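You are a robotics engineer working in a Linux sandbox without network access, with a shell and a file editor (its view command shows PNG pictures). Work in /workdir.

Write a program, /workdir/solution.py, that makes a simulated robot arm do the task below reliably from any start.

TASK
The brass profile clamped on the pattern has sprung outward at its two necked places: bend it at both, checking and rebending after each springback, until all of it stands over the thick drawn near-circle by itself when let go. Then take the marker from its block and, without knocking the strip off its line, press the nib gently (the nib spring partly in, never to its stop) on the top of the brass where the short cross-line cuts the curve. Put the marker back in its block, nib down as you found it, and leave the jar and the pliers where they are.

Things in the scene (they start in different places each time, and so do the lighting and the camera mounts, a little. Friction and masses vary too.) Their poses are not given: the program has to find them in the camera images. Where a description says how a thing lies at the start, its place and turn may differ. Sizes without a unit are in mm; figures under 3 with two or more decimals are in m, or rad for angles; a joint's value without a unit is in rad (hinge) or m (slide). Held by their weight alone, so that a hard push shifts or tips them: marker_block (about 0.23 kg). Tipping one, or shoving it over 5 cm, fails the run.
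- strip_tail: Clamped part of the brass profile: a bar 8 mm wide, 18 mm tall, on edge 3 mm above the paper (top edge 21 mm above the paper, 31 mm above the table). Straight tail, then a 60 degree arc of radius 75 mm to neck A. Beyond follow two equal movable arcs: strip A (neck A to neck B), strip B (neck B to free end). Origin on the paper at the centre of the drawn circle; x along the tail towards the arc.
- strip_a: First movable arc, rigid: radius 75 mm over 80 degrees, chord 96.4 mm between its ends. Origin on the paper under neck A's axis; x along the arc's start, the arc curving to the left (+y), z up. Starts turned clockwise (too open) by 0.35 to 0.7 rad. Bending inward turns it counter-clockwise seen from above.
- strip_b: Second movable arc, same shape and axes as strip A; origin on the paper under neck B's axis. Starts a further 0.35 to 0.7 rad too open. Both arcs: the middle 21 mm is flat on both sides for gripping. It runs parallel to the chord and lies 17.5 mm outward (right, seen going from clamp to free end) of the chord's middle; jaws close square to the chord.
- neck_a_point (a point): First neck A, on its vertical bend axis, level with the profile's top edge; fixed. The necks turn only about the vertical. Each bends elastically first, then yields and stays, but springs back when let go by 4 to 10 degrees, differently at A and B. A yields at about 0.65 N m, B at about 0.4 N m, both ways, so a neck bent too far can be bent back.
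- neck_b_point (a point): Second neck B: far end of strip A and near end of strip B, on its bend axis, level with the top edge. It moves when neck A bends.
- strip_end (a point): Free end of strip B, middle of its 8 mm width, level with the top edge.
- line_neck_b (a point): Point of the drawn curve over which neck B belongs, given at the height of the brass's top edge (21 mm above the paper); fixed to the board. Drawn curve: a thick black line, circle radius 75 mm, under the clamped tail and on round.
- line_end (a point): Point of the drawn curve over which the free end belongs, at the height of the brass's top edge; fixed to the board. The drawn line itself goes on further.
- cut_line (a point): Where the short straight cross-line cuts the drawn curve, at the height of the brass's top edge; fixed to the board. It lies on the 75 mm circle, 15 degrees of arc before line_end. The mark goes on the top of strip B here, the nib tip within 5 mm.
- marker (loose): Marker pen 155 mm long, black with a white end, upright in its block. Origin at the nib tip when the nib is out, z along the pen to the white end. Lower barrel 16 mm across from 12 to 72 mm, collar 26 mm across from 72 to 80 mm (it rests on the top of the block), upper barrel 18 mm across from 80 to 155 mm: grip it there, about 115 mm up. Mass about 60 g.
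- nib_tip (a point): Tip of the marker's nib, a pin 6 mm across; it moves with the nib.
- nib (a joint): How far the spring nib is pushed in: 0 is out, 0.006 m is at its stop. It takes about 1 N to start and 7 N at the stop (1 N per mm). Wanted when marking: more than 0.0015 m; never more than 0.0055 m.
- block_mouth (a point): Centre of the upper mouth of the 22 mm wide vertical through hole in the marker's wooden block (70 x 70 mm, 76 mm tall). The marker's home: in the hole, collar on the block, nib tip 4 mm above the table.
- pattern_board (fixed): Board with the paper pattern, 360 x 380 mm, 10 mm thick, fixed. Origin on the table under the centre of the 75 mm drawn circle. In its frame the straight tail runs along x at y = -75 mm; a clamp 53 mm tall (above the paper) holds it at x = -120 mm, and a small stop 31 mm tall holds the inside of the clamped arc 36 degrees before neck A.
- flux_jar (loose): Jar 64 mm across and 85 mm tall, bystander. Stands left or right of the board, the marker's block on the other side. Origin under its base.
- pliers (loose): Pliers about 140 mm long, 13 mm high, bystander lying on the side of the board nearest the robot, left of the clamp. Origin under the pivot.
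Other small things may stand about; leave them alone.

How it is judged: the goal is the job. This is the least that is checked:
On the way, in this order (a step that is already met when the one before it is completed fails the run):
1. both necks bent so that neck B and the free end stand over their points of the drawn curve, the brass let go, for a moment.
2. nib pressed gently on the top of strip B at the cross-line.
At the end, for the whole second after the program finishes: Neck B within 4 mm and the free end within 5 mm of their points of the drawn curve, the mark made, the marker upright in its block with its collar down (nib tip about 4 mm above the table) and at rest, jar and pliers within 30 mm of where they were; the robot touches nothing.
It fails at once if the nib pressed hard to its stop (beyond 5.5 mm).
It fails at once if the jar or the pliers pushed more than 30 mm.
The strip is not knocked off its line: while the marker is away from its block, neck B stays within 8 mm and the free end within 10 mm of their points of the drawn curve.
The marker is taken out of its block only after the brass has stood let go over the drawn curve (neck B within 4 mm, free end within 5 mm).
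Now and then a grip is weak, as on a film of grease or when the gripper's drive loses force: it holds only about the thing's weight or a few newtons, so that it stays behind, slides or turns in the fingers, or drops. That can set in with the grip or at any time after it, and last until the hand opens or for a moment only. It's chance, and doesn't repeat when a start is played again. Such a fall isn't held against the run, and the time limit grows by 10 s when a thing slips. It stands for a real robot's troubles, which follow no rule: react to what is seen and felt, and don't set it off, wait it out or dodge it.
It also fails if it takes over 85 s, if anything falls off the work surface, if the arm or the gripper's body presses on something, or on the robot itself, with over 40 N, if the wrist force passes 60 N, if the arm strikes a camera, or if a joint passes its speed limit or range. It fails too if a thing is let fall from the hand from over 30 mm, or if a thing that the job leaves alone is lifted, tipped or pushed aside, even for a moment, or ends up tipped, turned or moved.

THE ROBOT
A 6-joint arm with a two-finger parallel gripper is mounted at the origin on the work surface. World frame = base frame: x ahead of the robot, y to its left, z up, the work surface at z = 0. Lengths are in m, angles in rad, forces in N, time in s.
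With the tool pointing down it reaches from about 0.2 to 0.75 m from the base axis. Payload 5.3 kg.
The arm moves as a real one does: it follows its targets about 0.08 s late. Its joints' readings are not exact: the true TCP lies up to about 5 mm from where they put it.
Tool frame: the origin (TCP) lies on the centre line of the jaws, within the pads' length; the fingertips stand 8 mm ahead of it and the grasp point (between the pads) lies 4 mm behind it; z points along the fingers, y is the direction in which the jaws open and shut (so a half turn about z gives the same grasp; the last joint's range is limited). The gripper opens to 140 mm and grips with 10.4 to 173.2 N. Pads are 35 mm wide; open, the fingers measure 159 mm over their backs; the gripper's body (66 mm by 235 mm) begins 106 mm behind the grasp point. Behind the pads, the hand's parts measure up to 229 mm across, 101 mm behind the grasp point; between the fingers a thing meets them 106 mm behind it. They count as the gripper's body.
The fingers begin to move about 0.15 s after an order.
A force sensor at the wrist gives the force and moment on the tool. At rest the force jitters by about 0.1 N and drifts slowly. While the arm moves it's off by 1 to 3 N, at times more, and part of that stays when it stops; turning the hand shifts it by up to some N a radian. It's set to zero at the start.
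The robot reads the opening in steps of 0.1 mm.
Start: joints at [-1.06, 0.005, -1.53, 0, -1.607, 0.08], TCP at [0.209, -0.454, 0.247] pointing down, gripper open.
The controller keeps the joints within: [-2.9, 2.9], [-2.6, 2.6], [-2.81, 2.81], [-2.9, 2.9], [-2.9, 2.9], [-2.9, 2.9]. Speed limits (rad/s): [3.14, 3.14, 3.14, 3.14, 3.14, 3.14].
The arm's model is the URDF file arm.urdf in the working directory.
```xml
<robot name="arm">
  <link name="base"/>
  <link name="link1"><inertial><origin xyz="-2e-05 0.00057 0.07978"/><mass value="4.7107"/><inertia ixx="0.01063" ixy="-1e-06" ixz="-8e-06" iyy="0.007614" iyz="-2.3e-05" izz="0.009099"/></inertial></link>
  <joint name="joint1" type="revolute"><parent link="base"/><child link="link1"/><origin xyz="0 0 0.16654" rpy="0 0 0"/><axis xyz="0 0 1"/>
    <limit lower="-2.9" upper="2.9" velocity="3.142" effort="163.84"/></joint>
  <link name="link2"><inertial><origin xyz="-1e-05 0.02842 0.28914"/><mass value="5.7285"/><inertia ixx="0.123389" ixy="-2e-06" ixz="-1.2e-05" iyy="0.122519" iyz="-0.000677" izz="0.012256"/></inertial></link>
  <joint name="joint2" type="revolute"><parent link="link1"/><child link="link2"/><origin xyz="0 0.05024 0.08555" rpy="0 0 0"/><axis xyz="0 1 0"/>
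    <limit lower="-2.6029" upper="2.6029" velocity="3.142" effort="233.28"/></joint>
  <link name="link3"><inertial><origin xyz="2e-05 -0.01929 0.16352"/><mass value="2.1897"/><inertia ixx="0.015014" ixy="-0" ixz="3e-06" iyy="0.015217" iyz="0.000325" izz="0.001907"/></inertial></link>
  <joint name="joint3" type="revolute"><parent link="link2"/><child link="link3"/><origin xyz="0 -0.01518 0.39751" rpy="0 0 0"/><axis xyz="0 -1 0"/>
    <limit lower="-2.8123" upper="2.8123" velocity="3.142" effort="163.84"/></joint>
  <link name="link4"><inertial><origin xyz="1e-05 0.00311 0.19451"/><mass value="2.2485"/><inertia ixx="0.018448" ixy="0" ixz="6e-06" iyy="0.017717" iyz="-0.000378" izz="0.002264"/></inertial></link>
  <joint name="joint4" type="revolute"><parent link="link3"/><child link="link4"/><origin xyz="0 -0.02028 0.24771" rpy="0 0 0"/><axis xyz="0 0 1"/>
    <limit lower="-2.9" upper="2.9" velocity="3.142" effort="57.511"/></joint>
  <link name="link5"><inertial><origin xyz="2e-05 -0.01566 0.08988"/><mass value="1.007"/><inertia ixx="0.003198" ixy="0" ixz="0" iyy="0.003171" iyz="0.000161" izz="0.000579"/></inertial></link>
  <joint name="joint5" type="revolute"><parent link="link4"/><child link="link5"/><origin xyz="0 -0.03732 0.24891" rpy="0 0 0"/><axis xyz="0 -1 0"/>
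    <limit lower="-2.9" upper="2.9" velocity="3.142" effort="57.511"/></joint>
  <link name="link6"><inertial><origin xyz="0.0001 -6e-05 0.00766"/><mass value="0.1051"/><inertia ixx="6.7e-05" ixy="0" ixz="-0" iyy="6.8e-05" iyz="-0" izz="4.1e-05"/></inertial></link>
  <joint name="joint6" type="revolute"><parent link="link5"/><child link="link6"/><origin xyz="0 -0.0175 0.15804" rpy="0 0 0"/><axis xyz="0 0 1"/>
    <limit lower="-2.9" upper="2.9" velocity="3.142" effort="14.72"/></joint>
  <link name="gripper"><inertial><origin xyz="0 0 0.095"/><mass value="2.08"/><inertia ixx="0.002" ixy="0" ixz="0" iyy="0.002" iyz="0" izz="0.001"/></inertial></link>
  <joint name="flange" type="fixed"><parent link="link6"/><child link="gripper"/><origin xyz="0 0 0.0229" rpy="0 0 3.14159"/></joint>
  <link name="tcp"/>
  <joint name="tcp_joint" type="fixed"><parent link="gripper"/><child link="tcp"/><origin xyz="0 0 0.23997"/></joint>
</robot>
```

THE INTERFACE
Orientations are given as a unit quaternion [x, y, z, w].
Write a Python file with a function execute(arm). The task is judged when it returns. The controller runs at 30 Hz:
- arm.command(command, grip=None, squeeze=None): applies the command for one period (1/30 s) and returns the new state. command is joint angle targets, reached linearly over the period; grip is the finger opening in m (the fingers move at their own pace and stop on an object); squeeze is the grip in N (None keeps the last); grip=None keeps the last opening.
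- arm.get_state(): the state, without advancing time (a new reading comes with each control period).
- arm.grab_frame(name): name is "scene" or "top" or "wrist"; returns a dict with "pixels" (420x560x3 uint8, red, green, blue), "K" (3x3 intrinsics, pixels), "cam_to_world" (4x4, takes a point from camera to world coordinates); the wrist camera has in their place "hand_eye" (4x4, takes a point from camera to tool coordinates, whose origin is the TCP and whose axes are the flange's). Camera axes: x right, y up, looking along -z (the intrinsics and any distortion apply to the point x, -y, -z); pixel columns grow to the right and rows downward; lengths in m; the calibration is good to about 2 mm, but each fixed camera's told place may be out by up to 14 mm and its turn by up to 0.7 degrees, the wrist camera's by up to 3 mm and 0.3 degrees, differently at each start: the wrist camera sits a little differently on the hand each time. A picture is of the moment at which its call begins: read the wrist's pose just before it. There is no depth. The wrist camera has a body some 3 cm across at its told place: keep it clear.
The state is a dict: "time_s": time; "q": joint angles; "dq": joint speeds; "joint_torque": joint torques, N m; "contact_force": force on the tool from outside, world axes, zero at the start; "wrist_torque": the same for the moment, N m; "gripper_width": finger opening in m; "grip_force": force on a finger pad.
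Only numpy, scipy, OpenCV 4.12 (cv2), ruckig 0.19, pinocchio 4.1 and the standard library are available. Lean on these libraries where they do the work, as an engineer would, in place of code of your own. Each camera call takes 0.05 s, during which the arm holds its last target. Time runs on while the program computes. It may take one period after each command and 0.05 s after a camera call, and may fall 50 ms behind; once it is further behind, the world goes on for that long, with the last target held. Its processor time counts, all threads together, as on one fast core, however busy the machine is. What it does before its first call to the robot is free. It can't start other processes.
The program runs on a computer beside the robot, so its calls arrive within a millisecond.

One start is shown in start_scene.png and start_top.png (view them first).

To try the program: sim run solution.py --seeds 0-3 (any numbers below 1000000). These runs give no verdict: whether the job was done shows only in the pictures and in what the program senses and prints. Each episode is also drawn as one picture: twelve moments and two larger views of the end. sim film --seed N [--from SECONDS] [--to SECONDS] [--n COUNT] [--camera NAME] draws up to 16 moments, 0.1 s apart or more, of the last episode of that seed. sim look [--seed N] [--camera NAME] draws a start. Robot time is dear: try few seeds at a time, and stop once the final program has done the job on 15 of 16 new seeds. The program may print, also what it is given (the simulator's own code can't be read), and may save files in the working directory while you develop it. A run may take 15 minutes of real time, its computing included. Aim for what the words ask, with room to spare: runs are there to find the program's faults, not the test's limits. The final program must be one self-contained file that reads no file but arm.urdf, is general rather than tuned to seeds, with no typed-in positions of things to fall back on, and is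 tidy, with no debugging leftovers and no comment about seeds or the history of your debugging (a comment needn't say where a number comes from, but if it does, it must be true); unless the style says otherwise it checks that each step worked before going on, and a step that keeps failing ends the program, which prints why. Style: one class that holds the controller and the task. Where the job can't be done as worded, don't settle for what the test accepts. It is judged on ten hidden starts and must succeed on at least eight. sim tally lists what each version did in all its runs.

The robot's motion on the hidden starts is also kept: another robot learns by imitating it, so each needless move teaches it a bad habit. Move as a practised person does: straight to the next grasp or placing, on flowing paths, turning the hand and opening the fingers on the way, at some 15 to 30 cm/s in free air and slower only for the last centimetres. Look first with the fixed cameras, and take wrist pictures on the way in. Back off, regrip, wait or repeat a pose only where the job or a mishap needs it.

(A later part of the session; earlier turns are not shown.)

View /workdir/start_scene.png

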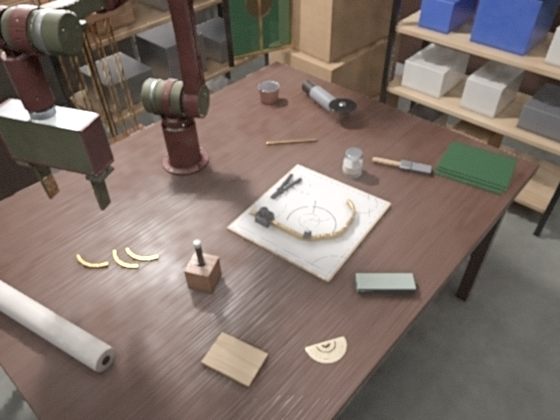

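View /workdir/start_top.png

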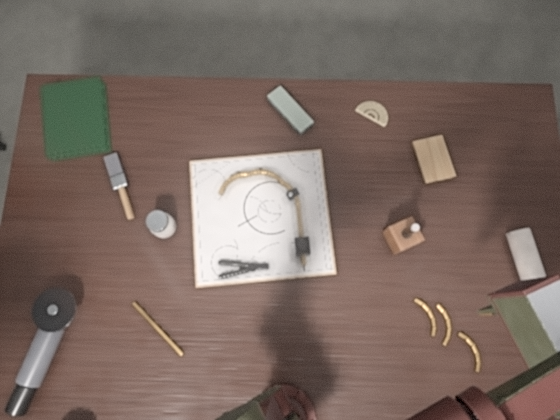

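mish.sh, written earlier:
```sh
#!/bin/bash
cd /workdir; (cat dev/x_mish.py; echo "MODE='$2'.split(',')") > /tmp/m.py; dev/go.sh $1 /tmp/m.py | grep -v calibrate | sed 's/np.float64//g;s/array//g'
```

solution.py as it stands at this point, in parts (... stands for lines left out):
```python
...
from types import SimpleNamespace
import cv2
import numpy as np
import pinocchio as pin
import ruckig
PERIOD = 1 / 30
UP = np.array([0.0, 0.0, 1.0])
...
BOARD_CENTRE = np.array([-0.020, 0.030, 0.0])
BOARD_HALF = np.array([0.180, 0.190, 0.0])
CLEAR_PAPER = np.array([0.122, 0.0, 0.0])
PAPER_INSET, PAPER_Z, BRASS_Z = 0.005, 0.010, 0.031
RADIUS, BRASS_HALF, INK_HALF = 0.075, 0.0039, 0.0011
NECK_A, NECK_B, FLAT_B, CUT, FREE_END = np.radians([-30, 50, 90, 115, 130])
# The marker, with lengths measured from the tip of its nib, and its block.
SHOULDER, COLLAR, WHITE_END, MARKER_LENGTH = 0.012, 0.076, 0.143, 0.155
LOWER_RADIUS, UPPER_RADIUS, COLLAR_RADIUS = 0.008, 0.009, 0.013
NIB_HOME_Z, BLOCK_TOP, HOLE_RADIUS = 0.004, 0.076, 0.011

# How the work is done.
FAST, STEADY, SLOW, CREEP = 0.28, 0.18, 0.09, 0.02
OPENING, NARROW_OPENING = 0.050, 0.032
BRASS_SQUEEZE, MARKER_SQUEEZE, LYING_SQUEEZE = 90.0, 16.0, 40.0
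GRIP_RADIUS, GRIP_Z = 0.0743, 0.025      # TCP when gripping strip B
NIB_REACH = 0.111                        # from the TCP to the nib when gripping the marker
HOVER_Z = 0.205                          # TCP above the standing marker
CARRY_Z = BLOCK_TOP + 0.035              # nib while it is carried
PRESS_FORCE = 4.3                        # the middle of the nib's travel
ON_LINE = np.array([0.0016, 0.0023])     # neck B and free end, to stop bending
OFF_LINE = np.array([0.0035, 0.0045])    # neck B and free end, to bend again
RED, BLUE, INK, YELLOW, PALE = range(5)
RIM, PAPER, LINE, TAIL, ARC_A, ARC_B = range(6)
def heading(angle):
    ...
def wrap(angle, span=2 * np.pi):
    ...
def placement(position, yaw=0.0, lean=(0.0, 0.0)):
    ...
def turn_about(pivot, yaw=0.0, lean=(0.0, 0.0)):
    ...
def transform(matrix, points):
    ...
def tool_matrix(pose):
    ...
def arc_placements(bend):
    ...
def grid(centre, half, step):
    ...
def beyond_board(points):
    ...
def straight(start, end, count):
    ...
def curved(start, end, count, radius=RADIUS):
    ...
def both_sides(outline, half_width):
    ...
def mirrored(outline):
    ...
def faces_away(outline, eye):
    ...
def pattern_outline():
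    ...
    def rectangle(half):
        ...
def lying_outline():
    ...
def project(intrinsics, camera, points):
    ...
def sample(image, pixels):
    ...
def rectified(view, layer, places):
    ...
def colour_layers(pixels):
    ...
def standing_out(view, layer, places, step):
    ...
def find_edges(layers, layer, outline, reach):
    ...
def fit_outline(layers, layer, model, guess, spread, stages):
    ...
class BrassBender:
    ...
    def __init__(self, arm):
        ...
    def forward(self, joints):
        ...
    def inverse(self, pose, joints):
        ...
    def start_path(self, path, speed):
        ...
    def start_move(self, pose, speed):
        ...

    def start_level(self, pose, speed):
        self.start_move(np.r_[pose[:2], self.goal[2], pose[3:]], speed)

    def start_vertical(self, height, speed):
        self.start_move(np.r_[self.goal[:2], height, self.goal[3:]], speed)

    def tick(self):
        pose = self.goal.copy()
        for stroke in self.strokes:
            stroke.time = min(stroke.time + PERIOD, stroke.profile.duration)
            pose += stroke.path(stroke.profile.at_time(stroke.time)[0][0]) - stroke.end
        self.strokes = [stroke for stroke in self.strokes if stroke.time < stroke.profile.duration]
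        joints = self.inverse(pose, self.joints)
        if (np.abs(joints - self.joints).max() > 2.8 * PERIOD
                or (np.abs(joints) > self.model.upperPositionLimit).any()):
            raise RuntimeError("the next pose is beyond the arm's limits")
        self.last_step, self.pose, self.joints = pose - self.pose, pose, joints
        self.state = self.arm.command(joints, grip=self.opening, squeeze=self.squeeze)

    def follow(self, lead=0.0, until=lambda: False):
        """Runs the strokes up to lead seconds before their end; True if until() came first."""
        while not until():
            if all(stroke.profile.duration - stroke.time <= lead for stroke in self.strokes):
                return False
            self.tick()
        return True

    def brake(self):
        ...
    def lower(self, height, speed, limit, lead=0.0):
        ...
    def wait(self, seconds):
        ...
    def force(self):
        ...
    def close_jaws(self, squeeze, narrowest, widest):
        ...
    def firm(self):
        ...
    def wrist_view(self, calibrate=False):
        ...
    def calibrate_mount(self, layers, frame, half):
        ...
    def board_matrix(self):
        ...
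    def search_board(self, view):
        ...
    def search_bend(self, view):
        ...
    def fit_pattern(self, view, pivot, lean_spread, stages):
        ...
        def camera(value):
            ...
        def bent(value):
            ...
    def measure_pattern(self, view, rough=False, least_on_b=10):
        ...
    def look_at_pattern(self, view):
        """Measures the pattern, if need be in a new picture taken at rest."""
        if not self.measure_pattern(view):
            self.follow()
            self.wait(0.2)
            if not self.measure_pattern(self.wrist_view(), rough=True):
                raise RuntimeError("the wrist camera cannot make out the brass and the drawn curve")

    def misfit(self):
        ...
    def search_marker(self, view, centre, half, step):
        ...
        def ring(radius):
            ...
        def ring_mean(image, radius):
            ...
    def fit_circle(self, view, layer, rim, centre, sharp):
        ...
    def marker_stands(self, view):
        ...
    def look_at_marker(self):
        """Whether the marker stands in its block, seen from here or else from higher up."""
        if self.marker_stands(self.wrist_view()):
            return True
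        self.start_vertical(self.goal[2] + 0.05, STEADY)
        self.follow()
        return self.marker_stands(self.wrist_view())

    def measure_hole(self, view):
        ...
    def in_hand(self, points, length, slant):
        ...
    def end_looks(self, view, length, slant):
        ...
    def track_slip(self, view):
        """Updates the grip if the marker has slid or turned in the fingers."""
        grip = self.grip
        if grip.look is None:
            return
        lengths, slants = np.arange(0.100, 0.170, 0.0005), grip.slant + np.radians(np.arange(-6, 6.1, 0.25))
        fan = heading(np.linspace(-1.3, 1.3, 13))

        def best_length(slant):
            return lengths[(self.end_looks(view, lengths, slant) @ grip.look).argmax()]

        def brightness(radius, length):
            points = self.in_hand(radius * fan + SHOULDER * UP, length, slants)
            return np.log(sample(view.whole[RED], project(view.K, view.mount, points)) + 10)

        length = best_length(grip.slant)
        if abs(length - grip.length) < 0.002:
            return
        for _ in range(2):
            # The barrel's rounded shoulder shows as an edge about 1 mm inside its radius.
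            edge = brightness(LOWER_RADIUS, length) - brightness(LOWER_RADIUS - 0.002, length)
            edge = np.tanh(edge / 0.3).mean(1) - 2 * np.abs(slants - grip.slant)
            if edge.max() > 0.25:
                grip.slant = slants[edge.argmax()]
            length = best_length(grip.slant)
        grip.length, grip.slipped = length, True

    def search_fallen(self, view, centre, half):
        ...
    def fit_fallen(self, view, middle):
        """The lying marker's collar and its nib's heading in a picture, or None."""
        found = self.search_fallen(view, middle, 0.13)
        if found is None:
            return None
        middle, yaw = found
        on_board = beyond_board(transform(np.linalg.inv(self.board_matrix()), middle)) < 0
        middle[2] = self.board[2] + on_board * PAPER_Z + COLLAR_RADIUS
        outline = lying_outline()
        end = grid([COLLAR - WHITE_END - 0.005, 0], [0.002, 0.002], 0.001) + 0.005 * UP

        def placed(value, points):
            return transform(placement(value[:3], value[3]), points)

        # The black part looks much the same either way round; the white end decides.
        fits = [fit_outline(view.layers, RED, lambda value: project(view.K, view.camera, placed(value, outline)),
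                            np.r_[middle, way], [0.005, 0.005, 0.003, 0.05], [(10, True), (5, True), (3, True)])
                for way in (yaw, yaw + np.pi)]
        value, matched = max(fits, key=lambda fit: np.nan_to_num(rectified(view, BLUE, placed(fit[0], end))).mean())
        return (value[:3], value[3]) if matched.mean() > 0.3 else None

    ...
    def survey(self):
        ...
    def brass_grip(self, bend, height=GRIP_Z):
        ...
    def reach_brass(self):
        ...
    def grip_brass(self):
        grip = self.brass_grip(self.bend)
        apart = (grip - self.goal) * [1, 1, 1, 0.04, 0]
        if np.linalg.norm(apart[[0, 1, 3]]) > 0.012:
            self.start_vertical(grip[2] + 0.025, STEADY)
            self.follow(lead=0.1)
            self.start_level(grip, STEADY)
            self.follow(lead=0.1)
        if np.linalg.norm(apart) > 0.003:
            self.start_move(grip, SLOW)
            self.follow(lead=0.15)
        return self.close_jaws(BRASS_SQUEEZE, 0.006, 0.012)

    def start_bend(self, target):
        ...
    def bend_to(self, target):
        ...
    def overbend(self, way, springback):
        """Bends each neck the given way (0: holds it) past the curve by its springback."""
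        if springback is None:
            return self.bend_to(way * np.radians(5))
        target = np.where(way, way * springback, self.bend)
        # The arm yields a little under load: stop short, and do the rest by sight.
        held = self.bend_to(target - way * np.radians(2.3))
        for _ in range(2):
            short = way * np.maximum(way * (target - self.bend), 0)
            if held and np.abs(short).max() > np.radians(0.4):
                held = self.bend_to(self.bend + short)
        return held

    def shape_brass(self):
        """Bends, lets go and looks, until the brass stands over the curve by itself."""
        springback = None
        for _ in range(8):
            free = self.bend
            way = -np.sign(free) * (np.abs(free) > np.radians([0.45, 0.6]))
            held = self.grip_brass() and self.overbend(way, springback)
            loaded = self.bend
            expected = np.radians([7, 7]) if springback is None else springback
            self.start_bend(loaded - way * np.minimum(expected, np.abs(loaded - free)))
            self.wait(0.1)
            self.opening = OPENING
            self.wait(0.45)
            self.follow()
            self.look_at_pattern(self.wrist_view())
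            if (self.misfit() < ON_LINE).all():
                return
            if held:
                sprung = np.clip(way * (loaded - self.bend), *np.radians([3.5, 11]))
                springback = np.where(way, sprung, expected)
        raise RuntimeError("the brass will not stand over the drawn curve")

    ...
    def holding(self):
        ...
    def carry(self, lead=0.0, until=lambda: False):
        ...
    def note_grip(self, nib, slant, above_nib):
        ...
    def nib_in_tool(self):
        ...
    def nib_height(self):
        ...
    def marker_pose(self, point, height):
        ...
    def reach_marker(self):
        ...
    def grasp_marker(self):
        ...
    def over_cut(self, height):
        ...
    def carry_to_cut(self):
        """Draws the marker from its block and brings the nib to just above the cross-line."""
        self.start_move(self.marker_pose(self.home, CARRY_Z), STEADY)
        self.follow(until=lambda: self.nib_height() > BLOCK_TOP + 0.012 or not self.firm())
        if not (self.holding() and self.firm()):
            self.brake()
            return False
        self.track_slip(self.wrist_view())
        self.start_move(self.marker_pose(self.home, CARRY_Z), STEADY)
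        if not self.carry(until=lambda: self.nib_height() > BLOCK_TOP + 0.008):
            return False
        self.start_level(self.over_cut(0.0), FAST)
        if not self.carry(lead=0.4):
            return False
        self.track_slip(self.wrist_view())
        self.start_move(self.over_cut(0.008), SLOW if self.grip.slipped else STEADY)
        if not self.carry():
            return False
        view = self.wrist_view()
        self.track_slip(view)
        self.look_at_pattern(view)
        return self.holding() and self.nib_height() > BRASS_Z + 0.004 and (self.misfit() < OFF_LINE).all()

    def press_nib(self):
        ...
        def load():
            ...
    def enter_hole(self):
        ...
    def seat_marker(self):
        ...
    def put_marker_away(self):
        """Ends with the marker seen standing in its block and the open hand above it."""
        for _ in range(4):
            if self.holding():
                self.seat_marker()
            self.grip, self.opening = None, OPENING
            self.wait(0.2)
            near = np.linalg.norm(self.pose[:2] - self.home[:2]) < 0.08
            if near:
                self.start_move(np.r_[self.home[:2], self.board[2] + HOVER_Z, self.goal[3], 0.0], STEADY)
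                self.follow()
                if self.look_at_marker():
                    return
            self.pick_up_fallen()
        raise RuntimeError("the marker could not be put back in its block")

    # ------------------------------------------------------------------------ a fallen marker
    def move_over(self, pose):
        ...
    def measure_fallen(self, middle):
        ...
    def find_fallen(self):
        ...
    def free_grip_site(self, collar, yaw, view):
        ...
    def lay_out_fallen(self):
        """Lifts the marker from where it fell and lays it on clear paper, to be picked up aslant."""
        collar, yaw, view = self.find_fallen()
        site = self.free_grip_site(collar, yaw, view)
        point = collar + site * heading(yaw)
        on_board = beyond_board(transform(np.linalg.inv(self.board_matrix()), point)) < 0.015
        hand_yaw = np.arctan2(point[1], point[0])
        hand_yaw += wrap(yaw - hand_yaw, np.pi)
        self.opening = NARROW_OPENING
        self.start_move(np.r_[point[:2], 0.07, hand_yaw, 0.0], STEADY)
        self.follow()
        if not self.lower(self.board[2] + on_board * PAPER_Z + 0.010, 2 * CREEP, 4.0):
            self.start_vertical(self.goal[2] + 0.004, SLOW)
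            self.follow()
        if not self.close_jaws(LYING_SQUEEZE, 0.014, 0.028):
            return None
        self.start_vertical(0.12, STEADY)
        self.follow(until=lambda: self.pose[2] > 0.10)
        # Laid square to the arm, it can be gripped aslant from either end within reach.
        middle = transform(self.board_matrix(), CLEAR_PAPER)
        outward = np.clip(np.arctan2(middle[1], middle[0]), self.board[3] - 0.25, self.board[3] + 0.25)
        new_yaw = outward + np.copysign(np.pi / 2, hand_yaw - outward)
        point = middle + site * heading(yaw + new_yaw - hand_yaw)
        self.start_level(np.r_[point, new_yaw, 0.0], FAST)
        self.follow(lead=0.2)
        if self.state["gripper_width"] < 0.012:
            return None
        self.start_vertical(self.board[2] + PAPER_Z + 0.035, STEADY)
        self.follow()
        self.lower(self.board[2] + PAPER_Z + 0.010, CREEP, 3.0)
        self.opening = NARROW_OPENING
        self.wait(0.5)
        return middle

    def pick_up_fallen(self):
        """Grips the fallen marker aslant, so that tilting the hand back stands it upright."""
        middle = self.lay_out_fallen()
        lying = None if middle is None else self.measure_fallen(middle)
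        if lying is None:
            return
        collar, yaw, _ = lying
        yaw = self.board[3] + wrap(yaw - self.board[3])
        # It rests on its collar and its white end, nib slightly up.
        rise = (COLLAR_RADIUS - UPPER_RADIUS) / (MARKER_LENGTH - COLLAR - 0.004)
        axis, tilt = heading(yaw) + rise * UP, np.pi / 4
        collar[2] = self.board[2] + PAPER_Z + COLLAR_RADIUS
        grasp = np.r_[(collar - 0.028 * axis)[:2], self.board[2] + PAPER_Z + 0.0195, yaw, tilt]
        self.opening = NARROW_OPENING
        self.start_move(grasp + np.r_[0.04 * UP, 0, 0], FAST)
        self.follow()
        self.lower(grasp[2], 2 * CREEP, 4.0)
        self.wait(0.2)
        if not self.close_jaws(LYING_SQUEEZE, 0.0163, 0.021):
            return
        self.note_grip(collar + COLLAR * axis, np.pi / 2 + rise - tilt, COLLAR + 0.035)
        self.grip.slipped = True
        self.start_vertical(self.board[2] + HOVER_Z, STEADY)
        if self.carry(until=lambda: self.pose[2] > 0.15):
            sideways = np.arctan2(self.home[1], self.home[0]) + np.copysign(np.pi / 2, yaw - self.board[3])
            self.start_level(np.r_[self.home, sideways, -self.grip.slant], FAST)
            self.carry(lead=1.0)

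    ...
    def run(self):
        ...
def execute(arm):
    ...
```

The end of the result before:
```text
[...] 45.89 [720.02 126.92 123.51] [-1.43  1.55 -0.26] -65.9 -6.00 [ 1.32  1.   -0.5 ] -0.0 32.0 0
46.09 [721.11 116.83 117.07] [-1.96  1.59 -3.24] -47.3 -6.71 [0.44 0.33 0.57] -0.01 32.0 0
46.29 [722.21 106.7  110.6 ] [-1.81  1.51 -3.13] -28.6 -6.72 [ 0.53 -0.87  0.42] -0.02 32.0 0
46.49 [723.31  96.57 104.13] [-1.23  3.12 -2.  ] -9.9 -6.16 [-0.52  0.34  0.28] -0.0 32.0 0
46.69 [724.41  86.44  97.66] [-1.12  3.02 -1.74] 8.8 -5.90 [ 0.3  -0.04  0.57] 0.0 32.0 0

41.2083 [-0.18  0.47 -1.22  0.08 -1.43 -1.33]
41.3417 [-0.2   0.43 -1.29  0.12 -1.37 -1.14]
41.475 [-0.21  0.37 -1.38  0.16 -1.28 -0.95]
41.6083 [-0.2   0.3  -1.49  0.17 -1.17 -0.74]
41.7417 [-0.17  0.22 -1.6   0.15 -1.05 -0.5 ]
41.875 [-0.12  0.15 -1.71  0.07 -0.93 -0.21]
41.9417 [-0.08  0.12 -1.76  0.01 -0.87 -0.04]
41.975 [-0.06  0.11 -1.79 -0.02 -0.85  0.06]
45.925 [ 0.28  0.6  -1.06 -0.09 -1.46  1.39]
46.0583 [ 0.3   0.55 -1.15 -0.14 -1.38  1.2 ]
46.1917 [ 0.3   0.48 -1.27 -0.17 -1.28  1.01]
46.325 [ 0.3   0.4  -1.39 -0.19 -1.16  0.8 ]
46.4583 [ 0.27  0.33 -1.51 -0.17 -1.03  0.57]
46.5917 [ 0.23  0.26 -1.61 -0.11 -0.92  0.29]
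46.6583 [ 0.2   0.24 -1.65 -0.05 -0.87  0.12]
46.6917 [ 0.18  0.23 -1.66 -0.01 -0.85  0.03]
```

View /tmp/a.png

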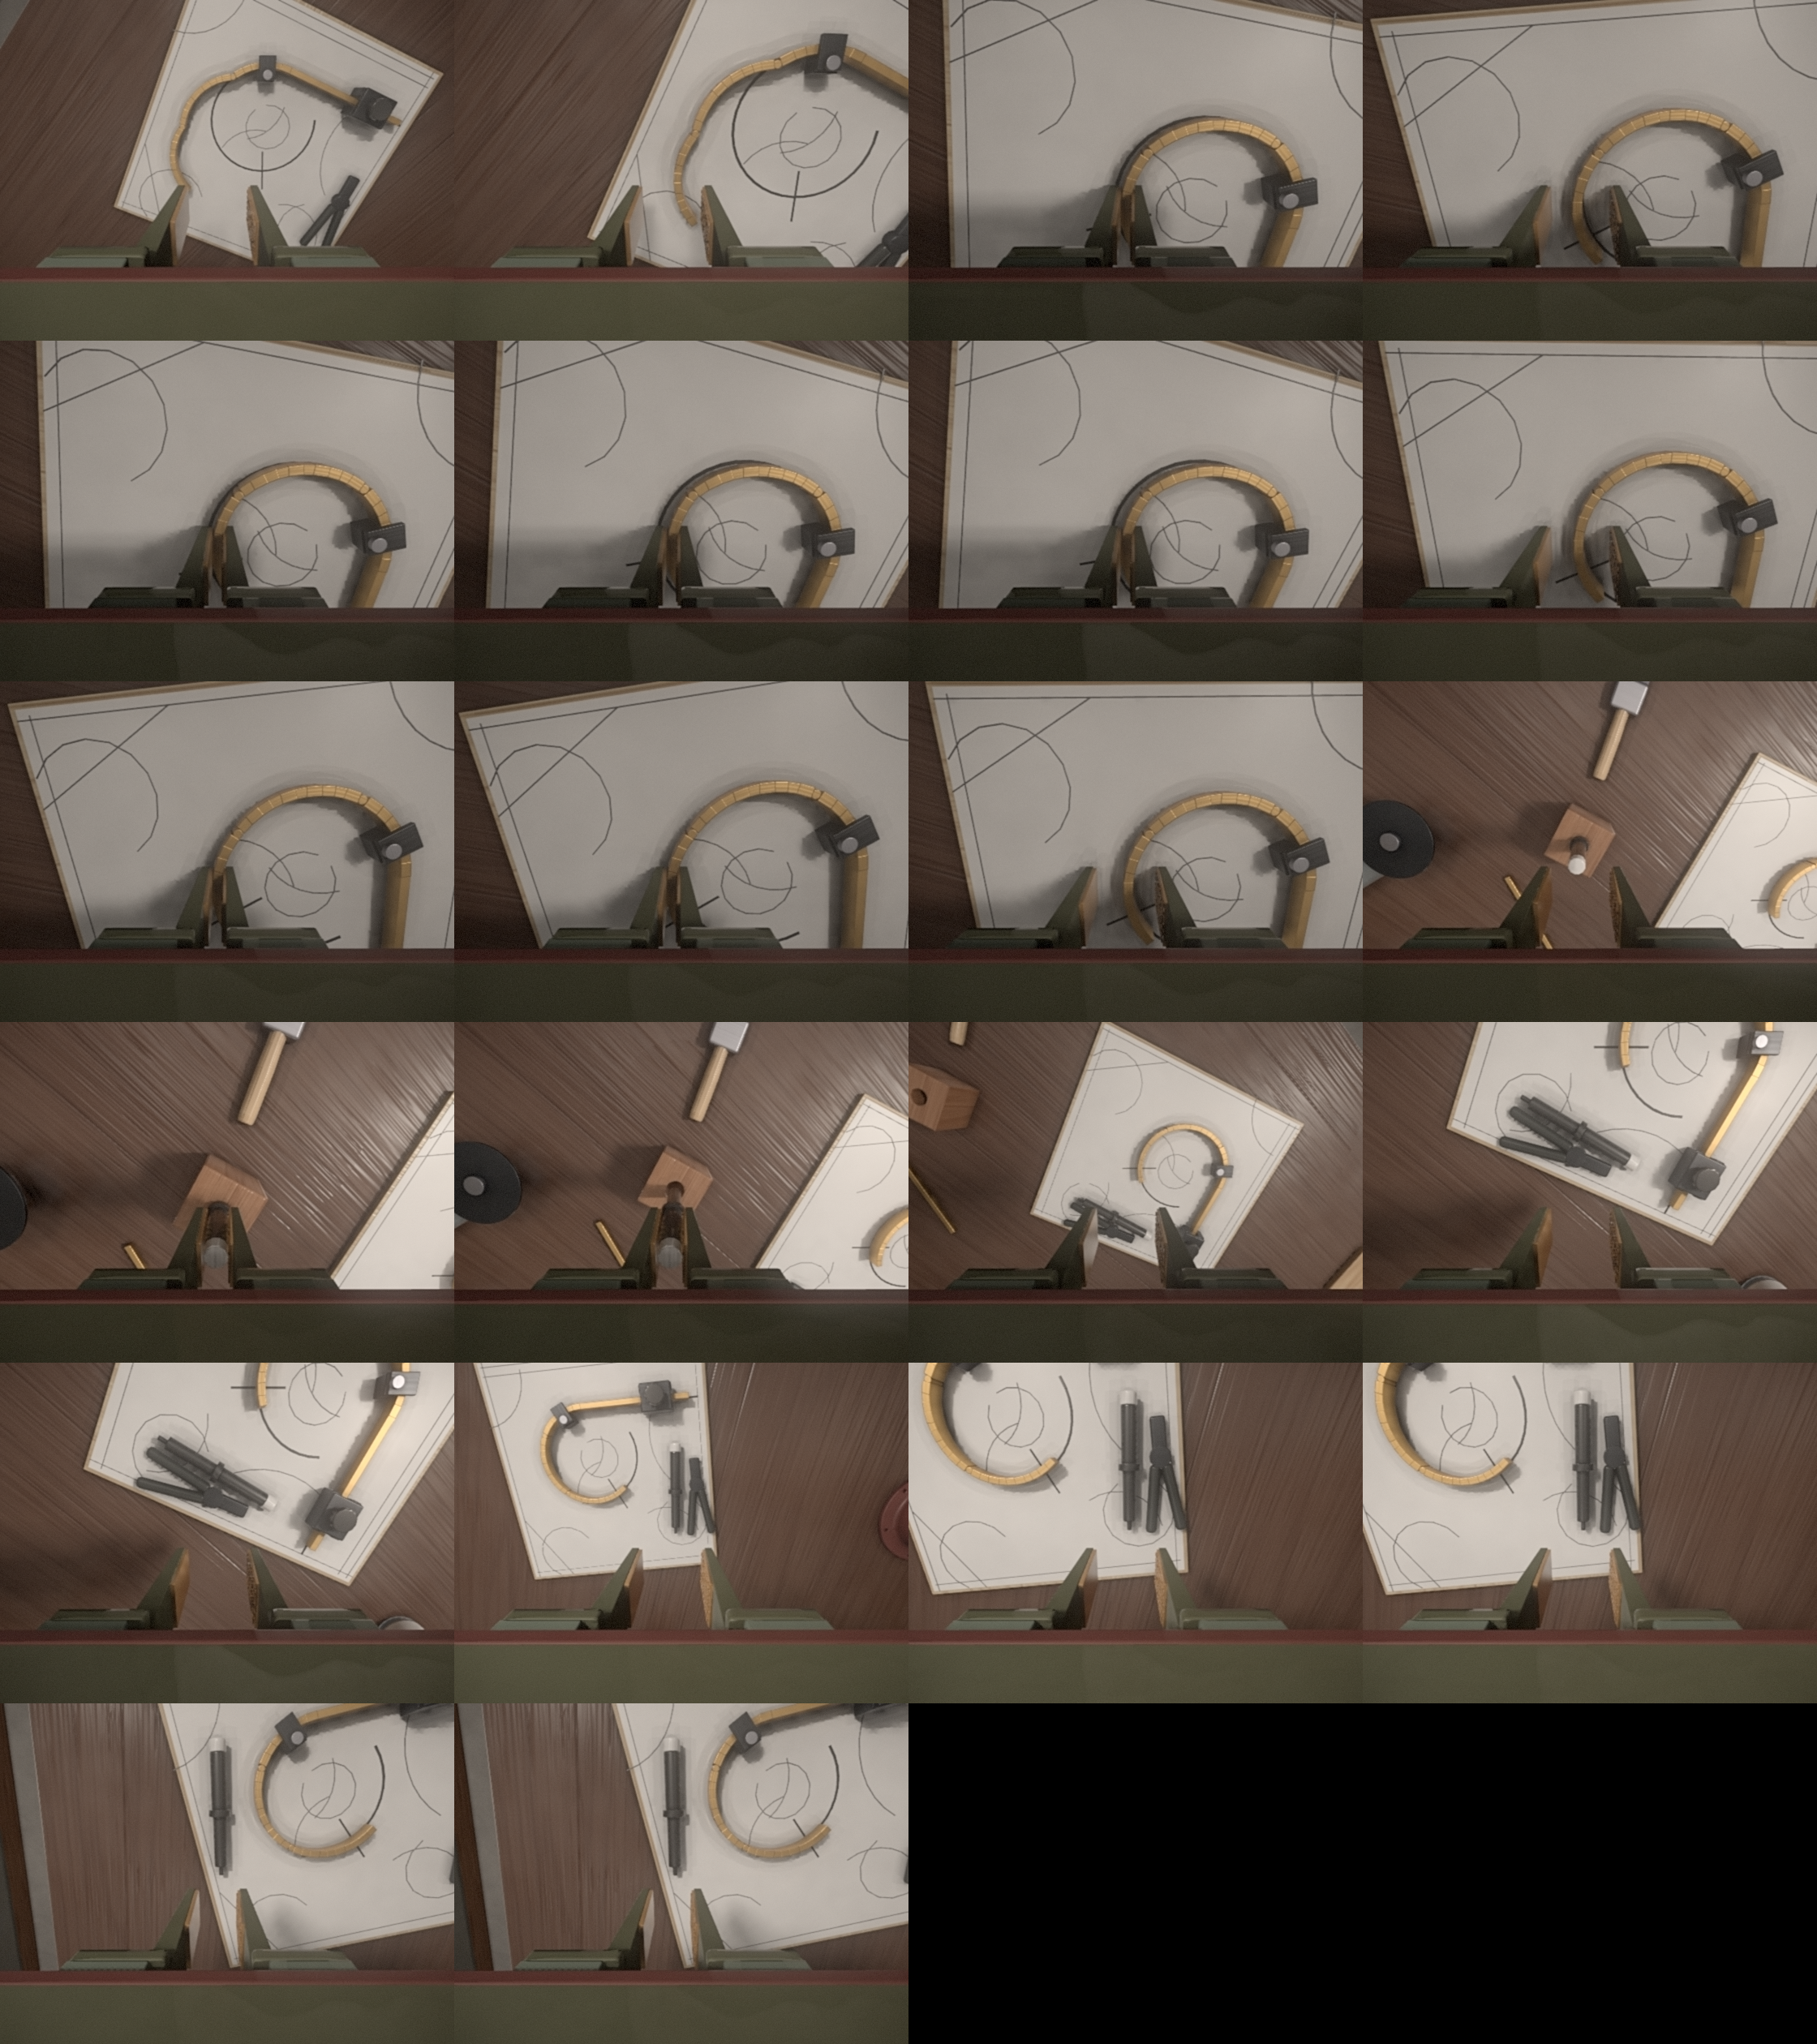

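```bash
cd /workdir && python3 - <<'E'
import pickle,glob,numpy as np,os
np.set_printoptions(precision=2,suppress=True,linewidth=200)
for f in sorted(glob.glob('data/run_*'),key=os.path.getmtime):
    d=pickle.load(open(f,'rb'));o=[];last=None
    N=d['notes']
    for i,(n,k,v) in enumerate(N):
        if n=='close_jaws' and 'home' not in v: o.append('free '+str(np.degrees(v['bend'])))
        if n=='marker_stands': o.append('end '+str(np.degrees(v['bend'])));break
    e=np.degrees(N[-1][2]['bend'])
    print(f[9:-4],*o[1:],'cutview',e)
E
```

```text
220015487 free [-0.97 -3.91] end [-0.18  0.52] cutview [0.36 0.82]
220016732 free [-0.91 -3.51] end [ 0.27 -0.45] cutview [ 0.11 -0.21]
220018657 free [-1.18 -3.52] end [ 0.12 -0.25] cutview [0.26 0.35]
220127969 free [-1.15 -4.  ] end [-0.28  0.17] cutview [-0.22  0.51]
220165952 free [-1.67 -3.14] end [ 0.42 -0.02] cutview [ 0.72 -0.2 ]
220366390 free [-1.08 -3.76] end [-0.19  0.24] cutview [0.06 1.4 ]
220369061 free [-2.   -3.47] end [-0.25  0.57] cutview [0.07 0.7 ]
220454719 free [-1.33 -3.27] cutview [0. 0.]
221018182 free [-1.12 -3.79] end [0.4  0.83] cutview [0.39 0.87]
221108884 free [-1.32 -2.51] end [0.07 0.61] cutview [0.23 0.64]
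221300696 free [-1.26 -2.63] end [-0.1   0.76] cutview [0.01 0.81]
221391383 free [-1.38 -2.92] free [0.33 1.14] end [ 0.32 -0.03] cutview [ 0.32 -0.03]
221469809 free [-1.63 -3.47] end [-0.02  1.09] cutview [-0.23  0.95]
```

```bash
cd /workdir && python3 - <<'E'
s=open('solution.py').read()
a=s.index('    def tick(self):');b=s.index('    def follow(self')
s=s[:a]+'''    def pose_after(self, seconds):
        pose = self.goal.copy()
        for stroke in self.strokes:
            time = min(stroke.time + seconds, stroke.profile.duration)
            pose += stroke.path(stroke.profile.at_time(time)[0][0]) - stroke.end
        return pose

    def tick(self):
        """Commands one period of the strokes, or less of them if a joint would turn too fast."""
        for seconds in PERIOD * 0.9 ** np.arange(12):
            pose = self.pose_after(seconds)
            joints = self.inverse(pose, self.joints)
            too_fast = np.abs(joints - self.joints).max() > JOINT_SPEED * PERIOD
            if not too_fast:
                break
        if too_fast or (np.abs(joints) > self.model.upperPositionLimit).any():
            raise RuntimeError("the next pose is beyond the arm's limits")
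        for stroke in self.strokes:
            stroke.time += seconds
        self.strokes = [stroke for stroke in self.strokes if stroke.time < stroke.profile.duration]
        self.last_step, self.pose, self.joints = pose - self.pose, pose, joints
        self.state = self.arm.command(joints, grip=self.opening, squeeze=self.squeeze)

'''+s[b:]
s=s.replace("OPENING, NARROW_OPENING = 0.050, 0.032\n","JOINT_SPEED = 2.2\nOPENING, NARROW_OPENING = 0.050, 0.032\n")
s=s.replace('''        target = np.where(way, way * springback, self.bend)
''','''        # Neck B tends to set a little further than its measured springback predicts.
        target = np.where(way, way * (springback - np.radians([0, 0.5])), self.bend)
''')
s=s.replace('''        self.start_move(np.r_[point[:2], 0.07, hand_yaw, 0.0], STEADY)
        self.follow()
        if not self.lower(self.board[2] + on_board * PAPER_Z + 0.010, 2 * CREEP, 4.0):
''','''        self.start_move(np.r_[point[:2], 0.075, hand_yaw, 0.0], STEADY)
        self.follow(lead=0.1)
        self.lower(0.06, SLOW, 6.0)
        if not self.lower(self.board[2] + on_board * PAPER_Z + 0.010, CREEP, 3.0):
''')
s=s.replace('''        self.lower(grasp[2], 2 * CREEP, 4.0)
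''','''        self.lower(grasp[2] + 0.008, 2 * CREEP, 4.0, lead=0.1)
        self.lower(grasp[2], CREEP, 4.0)
''') if False else s
s=s.replace('''        value, matched = max(fits, key=lambda fit: np.nan_to_num(rectified(view, BLUE, placed(fit[0], end))).mean())
''','''        whiteness = [np.nan_to_num(rectified(view, BLUE, placed(value, end))).mean() for value, _ in fits]
        value, matched = fits[np.argmax(whiteness)]
''')
s=s.replace('''        self.lower(0.06, SLOW, 6.0)
        if not self.lower(self.board[2] + on_board * PAPER_Z + 0.010, CREEP, 3.0):
''','''        if not (self.lower(0.06, 2 * CREEP, 6.0)
                and self.lower(self.board[2] + on_board * PAPER_Z + 0.010, CREEP, 3.0)):
''')
s=s.replace('''        self.follow(lead=0.1)
        if not (self.lower(0.06, 2 * CREEP, 6.0)
                and self.lower(self.board[2] + on_board * PAPER_Z + 0.010, CREEP, 3.0)):
''','''        self.follow()
        if not self.lower(self.board[2] + on_board * PAPER_Z + 0.010, CREEP, 3.0):
''').replace("np.r_[point[:2], 0.075, hand_yaw, 0.0]","np.r_[point[:2], 0.07, hand_yaw, 0.0]")
open('solution.py','w').write(s)
E
grep -n "hand_yaw, 0.0" -A8 solution.py; dev/mish.sh 15 drop_back | tail -26;  dev/mish.sh 16 drop_mid | tail -56
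```

```text
975:        self.start_move(np.r_[point[:2], 0.07, hand_yaw, 0.0], STEADY)
976-        self.follow()
977-        if not self.lower(self.board[2] + on_board * PAPER_Z + 0.010, CREEP, 3.0):
978-            self.start_vertical(self.goal[2] + 0.004, SLOW)
979-            self.follow()
980-        if not self.close_jaws(LYING_SQUEEZE, 0.014, 0.028):
981-            return None
982-        self.start_vertical(0.12, STEADY)
983-        self.follow(until=lambda: self.pose[2] > 0.10)
    33.26 [24] measure_fallen (([551.4 , 335.54,   3.38]), (261.2043797574031))
    33.26 [24] free_grip_site -0.028
    38.53 [24] lower True -0.0
    38.83 [24] close_jaws True 0.017402 40.0
    44.00 [24] lower True 0.0
    44.50 [24] lay_out_fallen [ 0.67 -0.07 -0.  ]
    46.43 [25] search_fallen (([673.12, -68.45,  14.88]), (85.0))
    46.82 [26] search_fallen (([672.45, -70.5 ,  14.88]), (85.0))
    46.82 [26] measure_fallen (([673.46, -69.5 ,  16.45]), (263.23634189828124))
    51.17 [26] lower True 0.0
    51.67 [26] close_jaws True 0.017063 40.0
    54.77 [26] pick_up_fallen None
    55.48 [27] track_slip (([-10.65,  -0.  ,   0.74]), 111.0, (48.1), True)
    55.48 [27] measure_hole [451.99 424.81   1.55]
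    57.36 [27] lower False 17.8
    59.79 [27] lower False 7.1
    62.12 [27] lower False 15.1
    65.29 [27] lower True 0.0
    65.29 [27] enter_hole True
    66.33 [27] lower True 0.1
    68.56 [28] marker_stands True [454.68 420.7    0.88] at [451.99 424.81 201.88]
    68.56 [28] run None
    weak: [51.84]
    data/run_221636169.pkl
seed 15 drawn, picture: /workdir/pics/film_45_15.png
1 run
    19.07 [11] carry_to_cut False
    20.44 [12] search_fallen (([466.62, 124.26,  15.5 ]), (110.0))
    22.15 [13] search_fallen (([465.62, 111.26,  15.5 ]), (110.0))
    22.47 [14] search_fallen (([464.17, 112.48,  15.5 ]), (110.0))
    22.47 [14] measure_fallen (([462.16, 113.45,  16.55]), (109.75857871277472))
    22.47 [14] free_grip_site -0.028
    27.55 [14] lower True 0.0
    27.85 [14] close_jaws True 0.017402 40.0
    32.35 [14] lower True 0.0
    32.85 [14] lay_out_fallen [ 0.71  0.06 -0.  ]
    34.78 [15] search_fallen (([711.33,  63.6 ,  15.5 ]), (95.0))
    35.10 [16] search_fallen (([711.6 ,  63.72,  15.5 ]), (95.0))
    35.10 [16] measure_fallen (([709.66,  64.74,  16.44]), (95.00023019961944))
    39.29 [16] lower True 0.0
    39.79 [16] close_jaws True 0.017176 40.0
    42.83 [16] pick_up_fallen None
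    43.52 [17] track_slip (([-10.59,   0.  ,   1.12]), 111.0, (48.1), True)
    43.52 [17] measure_hole [405.37 431.72   1.5 ]
    46.41 [17] lower True 0.0
    46.41 [17] enter_hole True
    47.44 [17] lower True 0.1
    49.67 [18] marker_stands True [404.99 433.65   1.5 ] at [405.37 431.72 202.5 ]
    51.16 [19] marker_stands True [405.62 433.62   1.5 ] at [404.99 433.65 202.5 ]
    52.51 [19] close_jaws True 0.017515 16.0
    53.33 [21] track_slip (([ -0.11,   0.  , -11.64]), 123.0, (0.0), False)
    54.77 [22] track_slip (([ -0.11,   0.  , -11.64]), 123.0, (0.0), False)
    55.79 [23] track_slip (([ -0.11,   0.  , -11.64]), 123.0, (0.0), False)
    55.79 [23] measure_pattern True [588.38  54.8   -2.76] [0.3  0.14] [0.51 0.97] [ 0 55 22 14 24 28]
    55.79 [23] carry_to_cut True
    57.61 [24] track_slip (([ -0.11,   0.  , -11.64]), (112.5), (-1.0), True)
    57.61 [24] press_nib False F 2.26 depth -1.7
    59.49 [25] track_slip (([ -0.11,   0.  , -11.64]), (112.5), (-1.0), True)
    59.49 [25] measure_hole [405.43 432.     1.5 ]
    62.38 [25] lower True 0.0
    62.38 [25] enter_hole True
    63.41 [25] lower True 0.1
    64.71 [26] marker_stands True [405.72 432.2    1.24] at [405.43 432.   202.24]
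    64.79 [27] marker_stands True [405.74 432.08   1.24] at [405.45 432.01 202.24]
    66.14 [27] close_jaws True 0.017515 16.0
    66.96 [29] track_slip (([ -0.28,   0.  , -11.52]), 123.0, (0.0), False)
    68.38 [30] track_slip (([ -0.28,   0.  , -11.52]), 123.0, (0.0), False)
    69.39 [31] track_slip (([ -0.28,   0.  , -11.52]), 123.0, (0.0), False)
    69.39 [31] measure_pattern True [588.39  54.7   -2.73] [0.31 0.2 ] [0.52 1.08] [ 0 55 23 14 24 28]
    69.39 [31] carry_to_cut True
    71.17 [32] track_slip (([ -0.28,   0.  , -11.52]), 123.0, (0.0), False)
    71.17 [32] press_nib True F 4.37 depth -9.4
    73.06 [33] track_slip (([ -0.28,   0.  , -11.52]), 123.0, (0.0), False)
    73.06 [33] measure_hole [405.46 432.06   1.24]
    73.28 [33] enter_hole True
    74.91 [33] lower True 0.1
    76.17 [34] marker_stands True [405.53 432.11   1.27] at [405.46 432.06 202.27]
    76.17 [34] run None
    weak: []
    data/run_221753515.pkl
seed 16 drawn, picture: /workdir/pics/film_46_16.png
1 run
```

```bash
cd /workdir && python3 - <<'E'
s=open('solution.py').read()
def rep(a,b):
    global s
    assert s.count(a)==1,a
    s=s.replace(a,b)
rep('''            self.look_at_pattern(self.wrist_view())
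            if (self.misfit() < ON_LINE).all():
''','''            self.look_at_pattern(self.wrist_view())
            print("Brass let go: neck B {:.1f} mm and free end {:.1f} mm off".format(*1000 * self.misfit()))
            if (self.misfit() < ON_LINE).all():
''')
rep('''        self.track_slip(self.wrist_view())
        return load() > PRESS_FORCE - 1.0
''','''        self.track_slip(self.wrist_view())
        print(f"Nib pressed with {load():.1f} N")
        return load() > PRESS_FORCE - 1.0
''')
rep('''        grip.length, grip.slipped = length, True
''','''        print(f"The marker slid {1000 * (length - grip.length):.1f} mm in the fingers")
        grip.length, grip.slipped = length, True
''')
rep('''                if self.look_at_marker():
                    return
            self.pick_up_fallen()
''','''                if self.look_at_marker():
                    print("The marker stands in its block")
                    return
            print("The marker has fallen")
            self.pick_up_fallen()
''')
open('solution.py','w').write(s)
E
awk 'length>115{print FNR": "length}' solution.py; wc -l solution.py; sim run solution.py --seeds 100-103
```

```text
1053 solution.py
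seed 100: ran (27.82 s, 0.28 s of it while the program computed)
  peaks (forces smoothed over 0.04 s; joint_speed as a share of its limit): {'wrist_N': 26.26, 'joint_speed': 0.23}
  printed:
    Brass let go: neck B 1.6 mm and free end 10.2 mm off
    Brass let go: neck B 0.3 mm and free end 0.3 mm off
    Nib pressed with 4.3 N
    The marker stands in its block
seed 101: ran (27.27 s, 0.28 s of it while the program computed)
  peaks (forces smoothed over 0.04 s; joint_speed as a share of its limit): {'wrist_N': 15.96, 'joint_speed': 0.2}
  printed:
    Brass let go: neck B 3.0 mm and free end 8.2 mm off
    Brass let go: neck B 0.3 mm and free end 1.4 mm off
    Nib pressed with 4.2 N
    The marker stands in its block
seed 102: ran (27.31 s, 0.23 s of it while the program computed)
  peaks (forces smoothed over 0.04 s; joint_speed as a share of its limit): {'wrist_N': 19.23, 'joint_speed': 0.21}
  printed:
    Brass let go: neck B 2.2 mm and free end 8.1 mm off
    Brass let go: neck B 0.8 mm and free end 1.9 mm off
    Nib pressed with 4.3 N
    The marker stands in its block
seed 103: ran (27.95 s, 0.18 s of it while the program computed)
  peaks (forces smoothed over 0.04 s; joint_speed as a share of its limit): {'wrist_N': 18.47, 'joint_speed': 0.28}
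  printed:
    Brass let go: neck B 1.5 mm and free end 7.2 mm off
    Brass let go: neck B 0.2 mm and free end 0.2 mm off
    Nib pressed with 4.1 N
    The marker stands in its block
seed 100 drawn, picture: /workdir/pics/film_50_100.png
seed 101 drawn, picture: /workdir/pics/film_50_101.png
seed 102 drawn, picture: /workdir/pics/film_50_102.png
seed 103 drawn, picture: /workdir/pics/film_50_103.png
4 run
```

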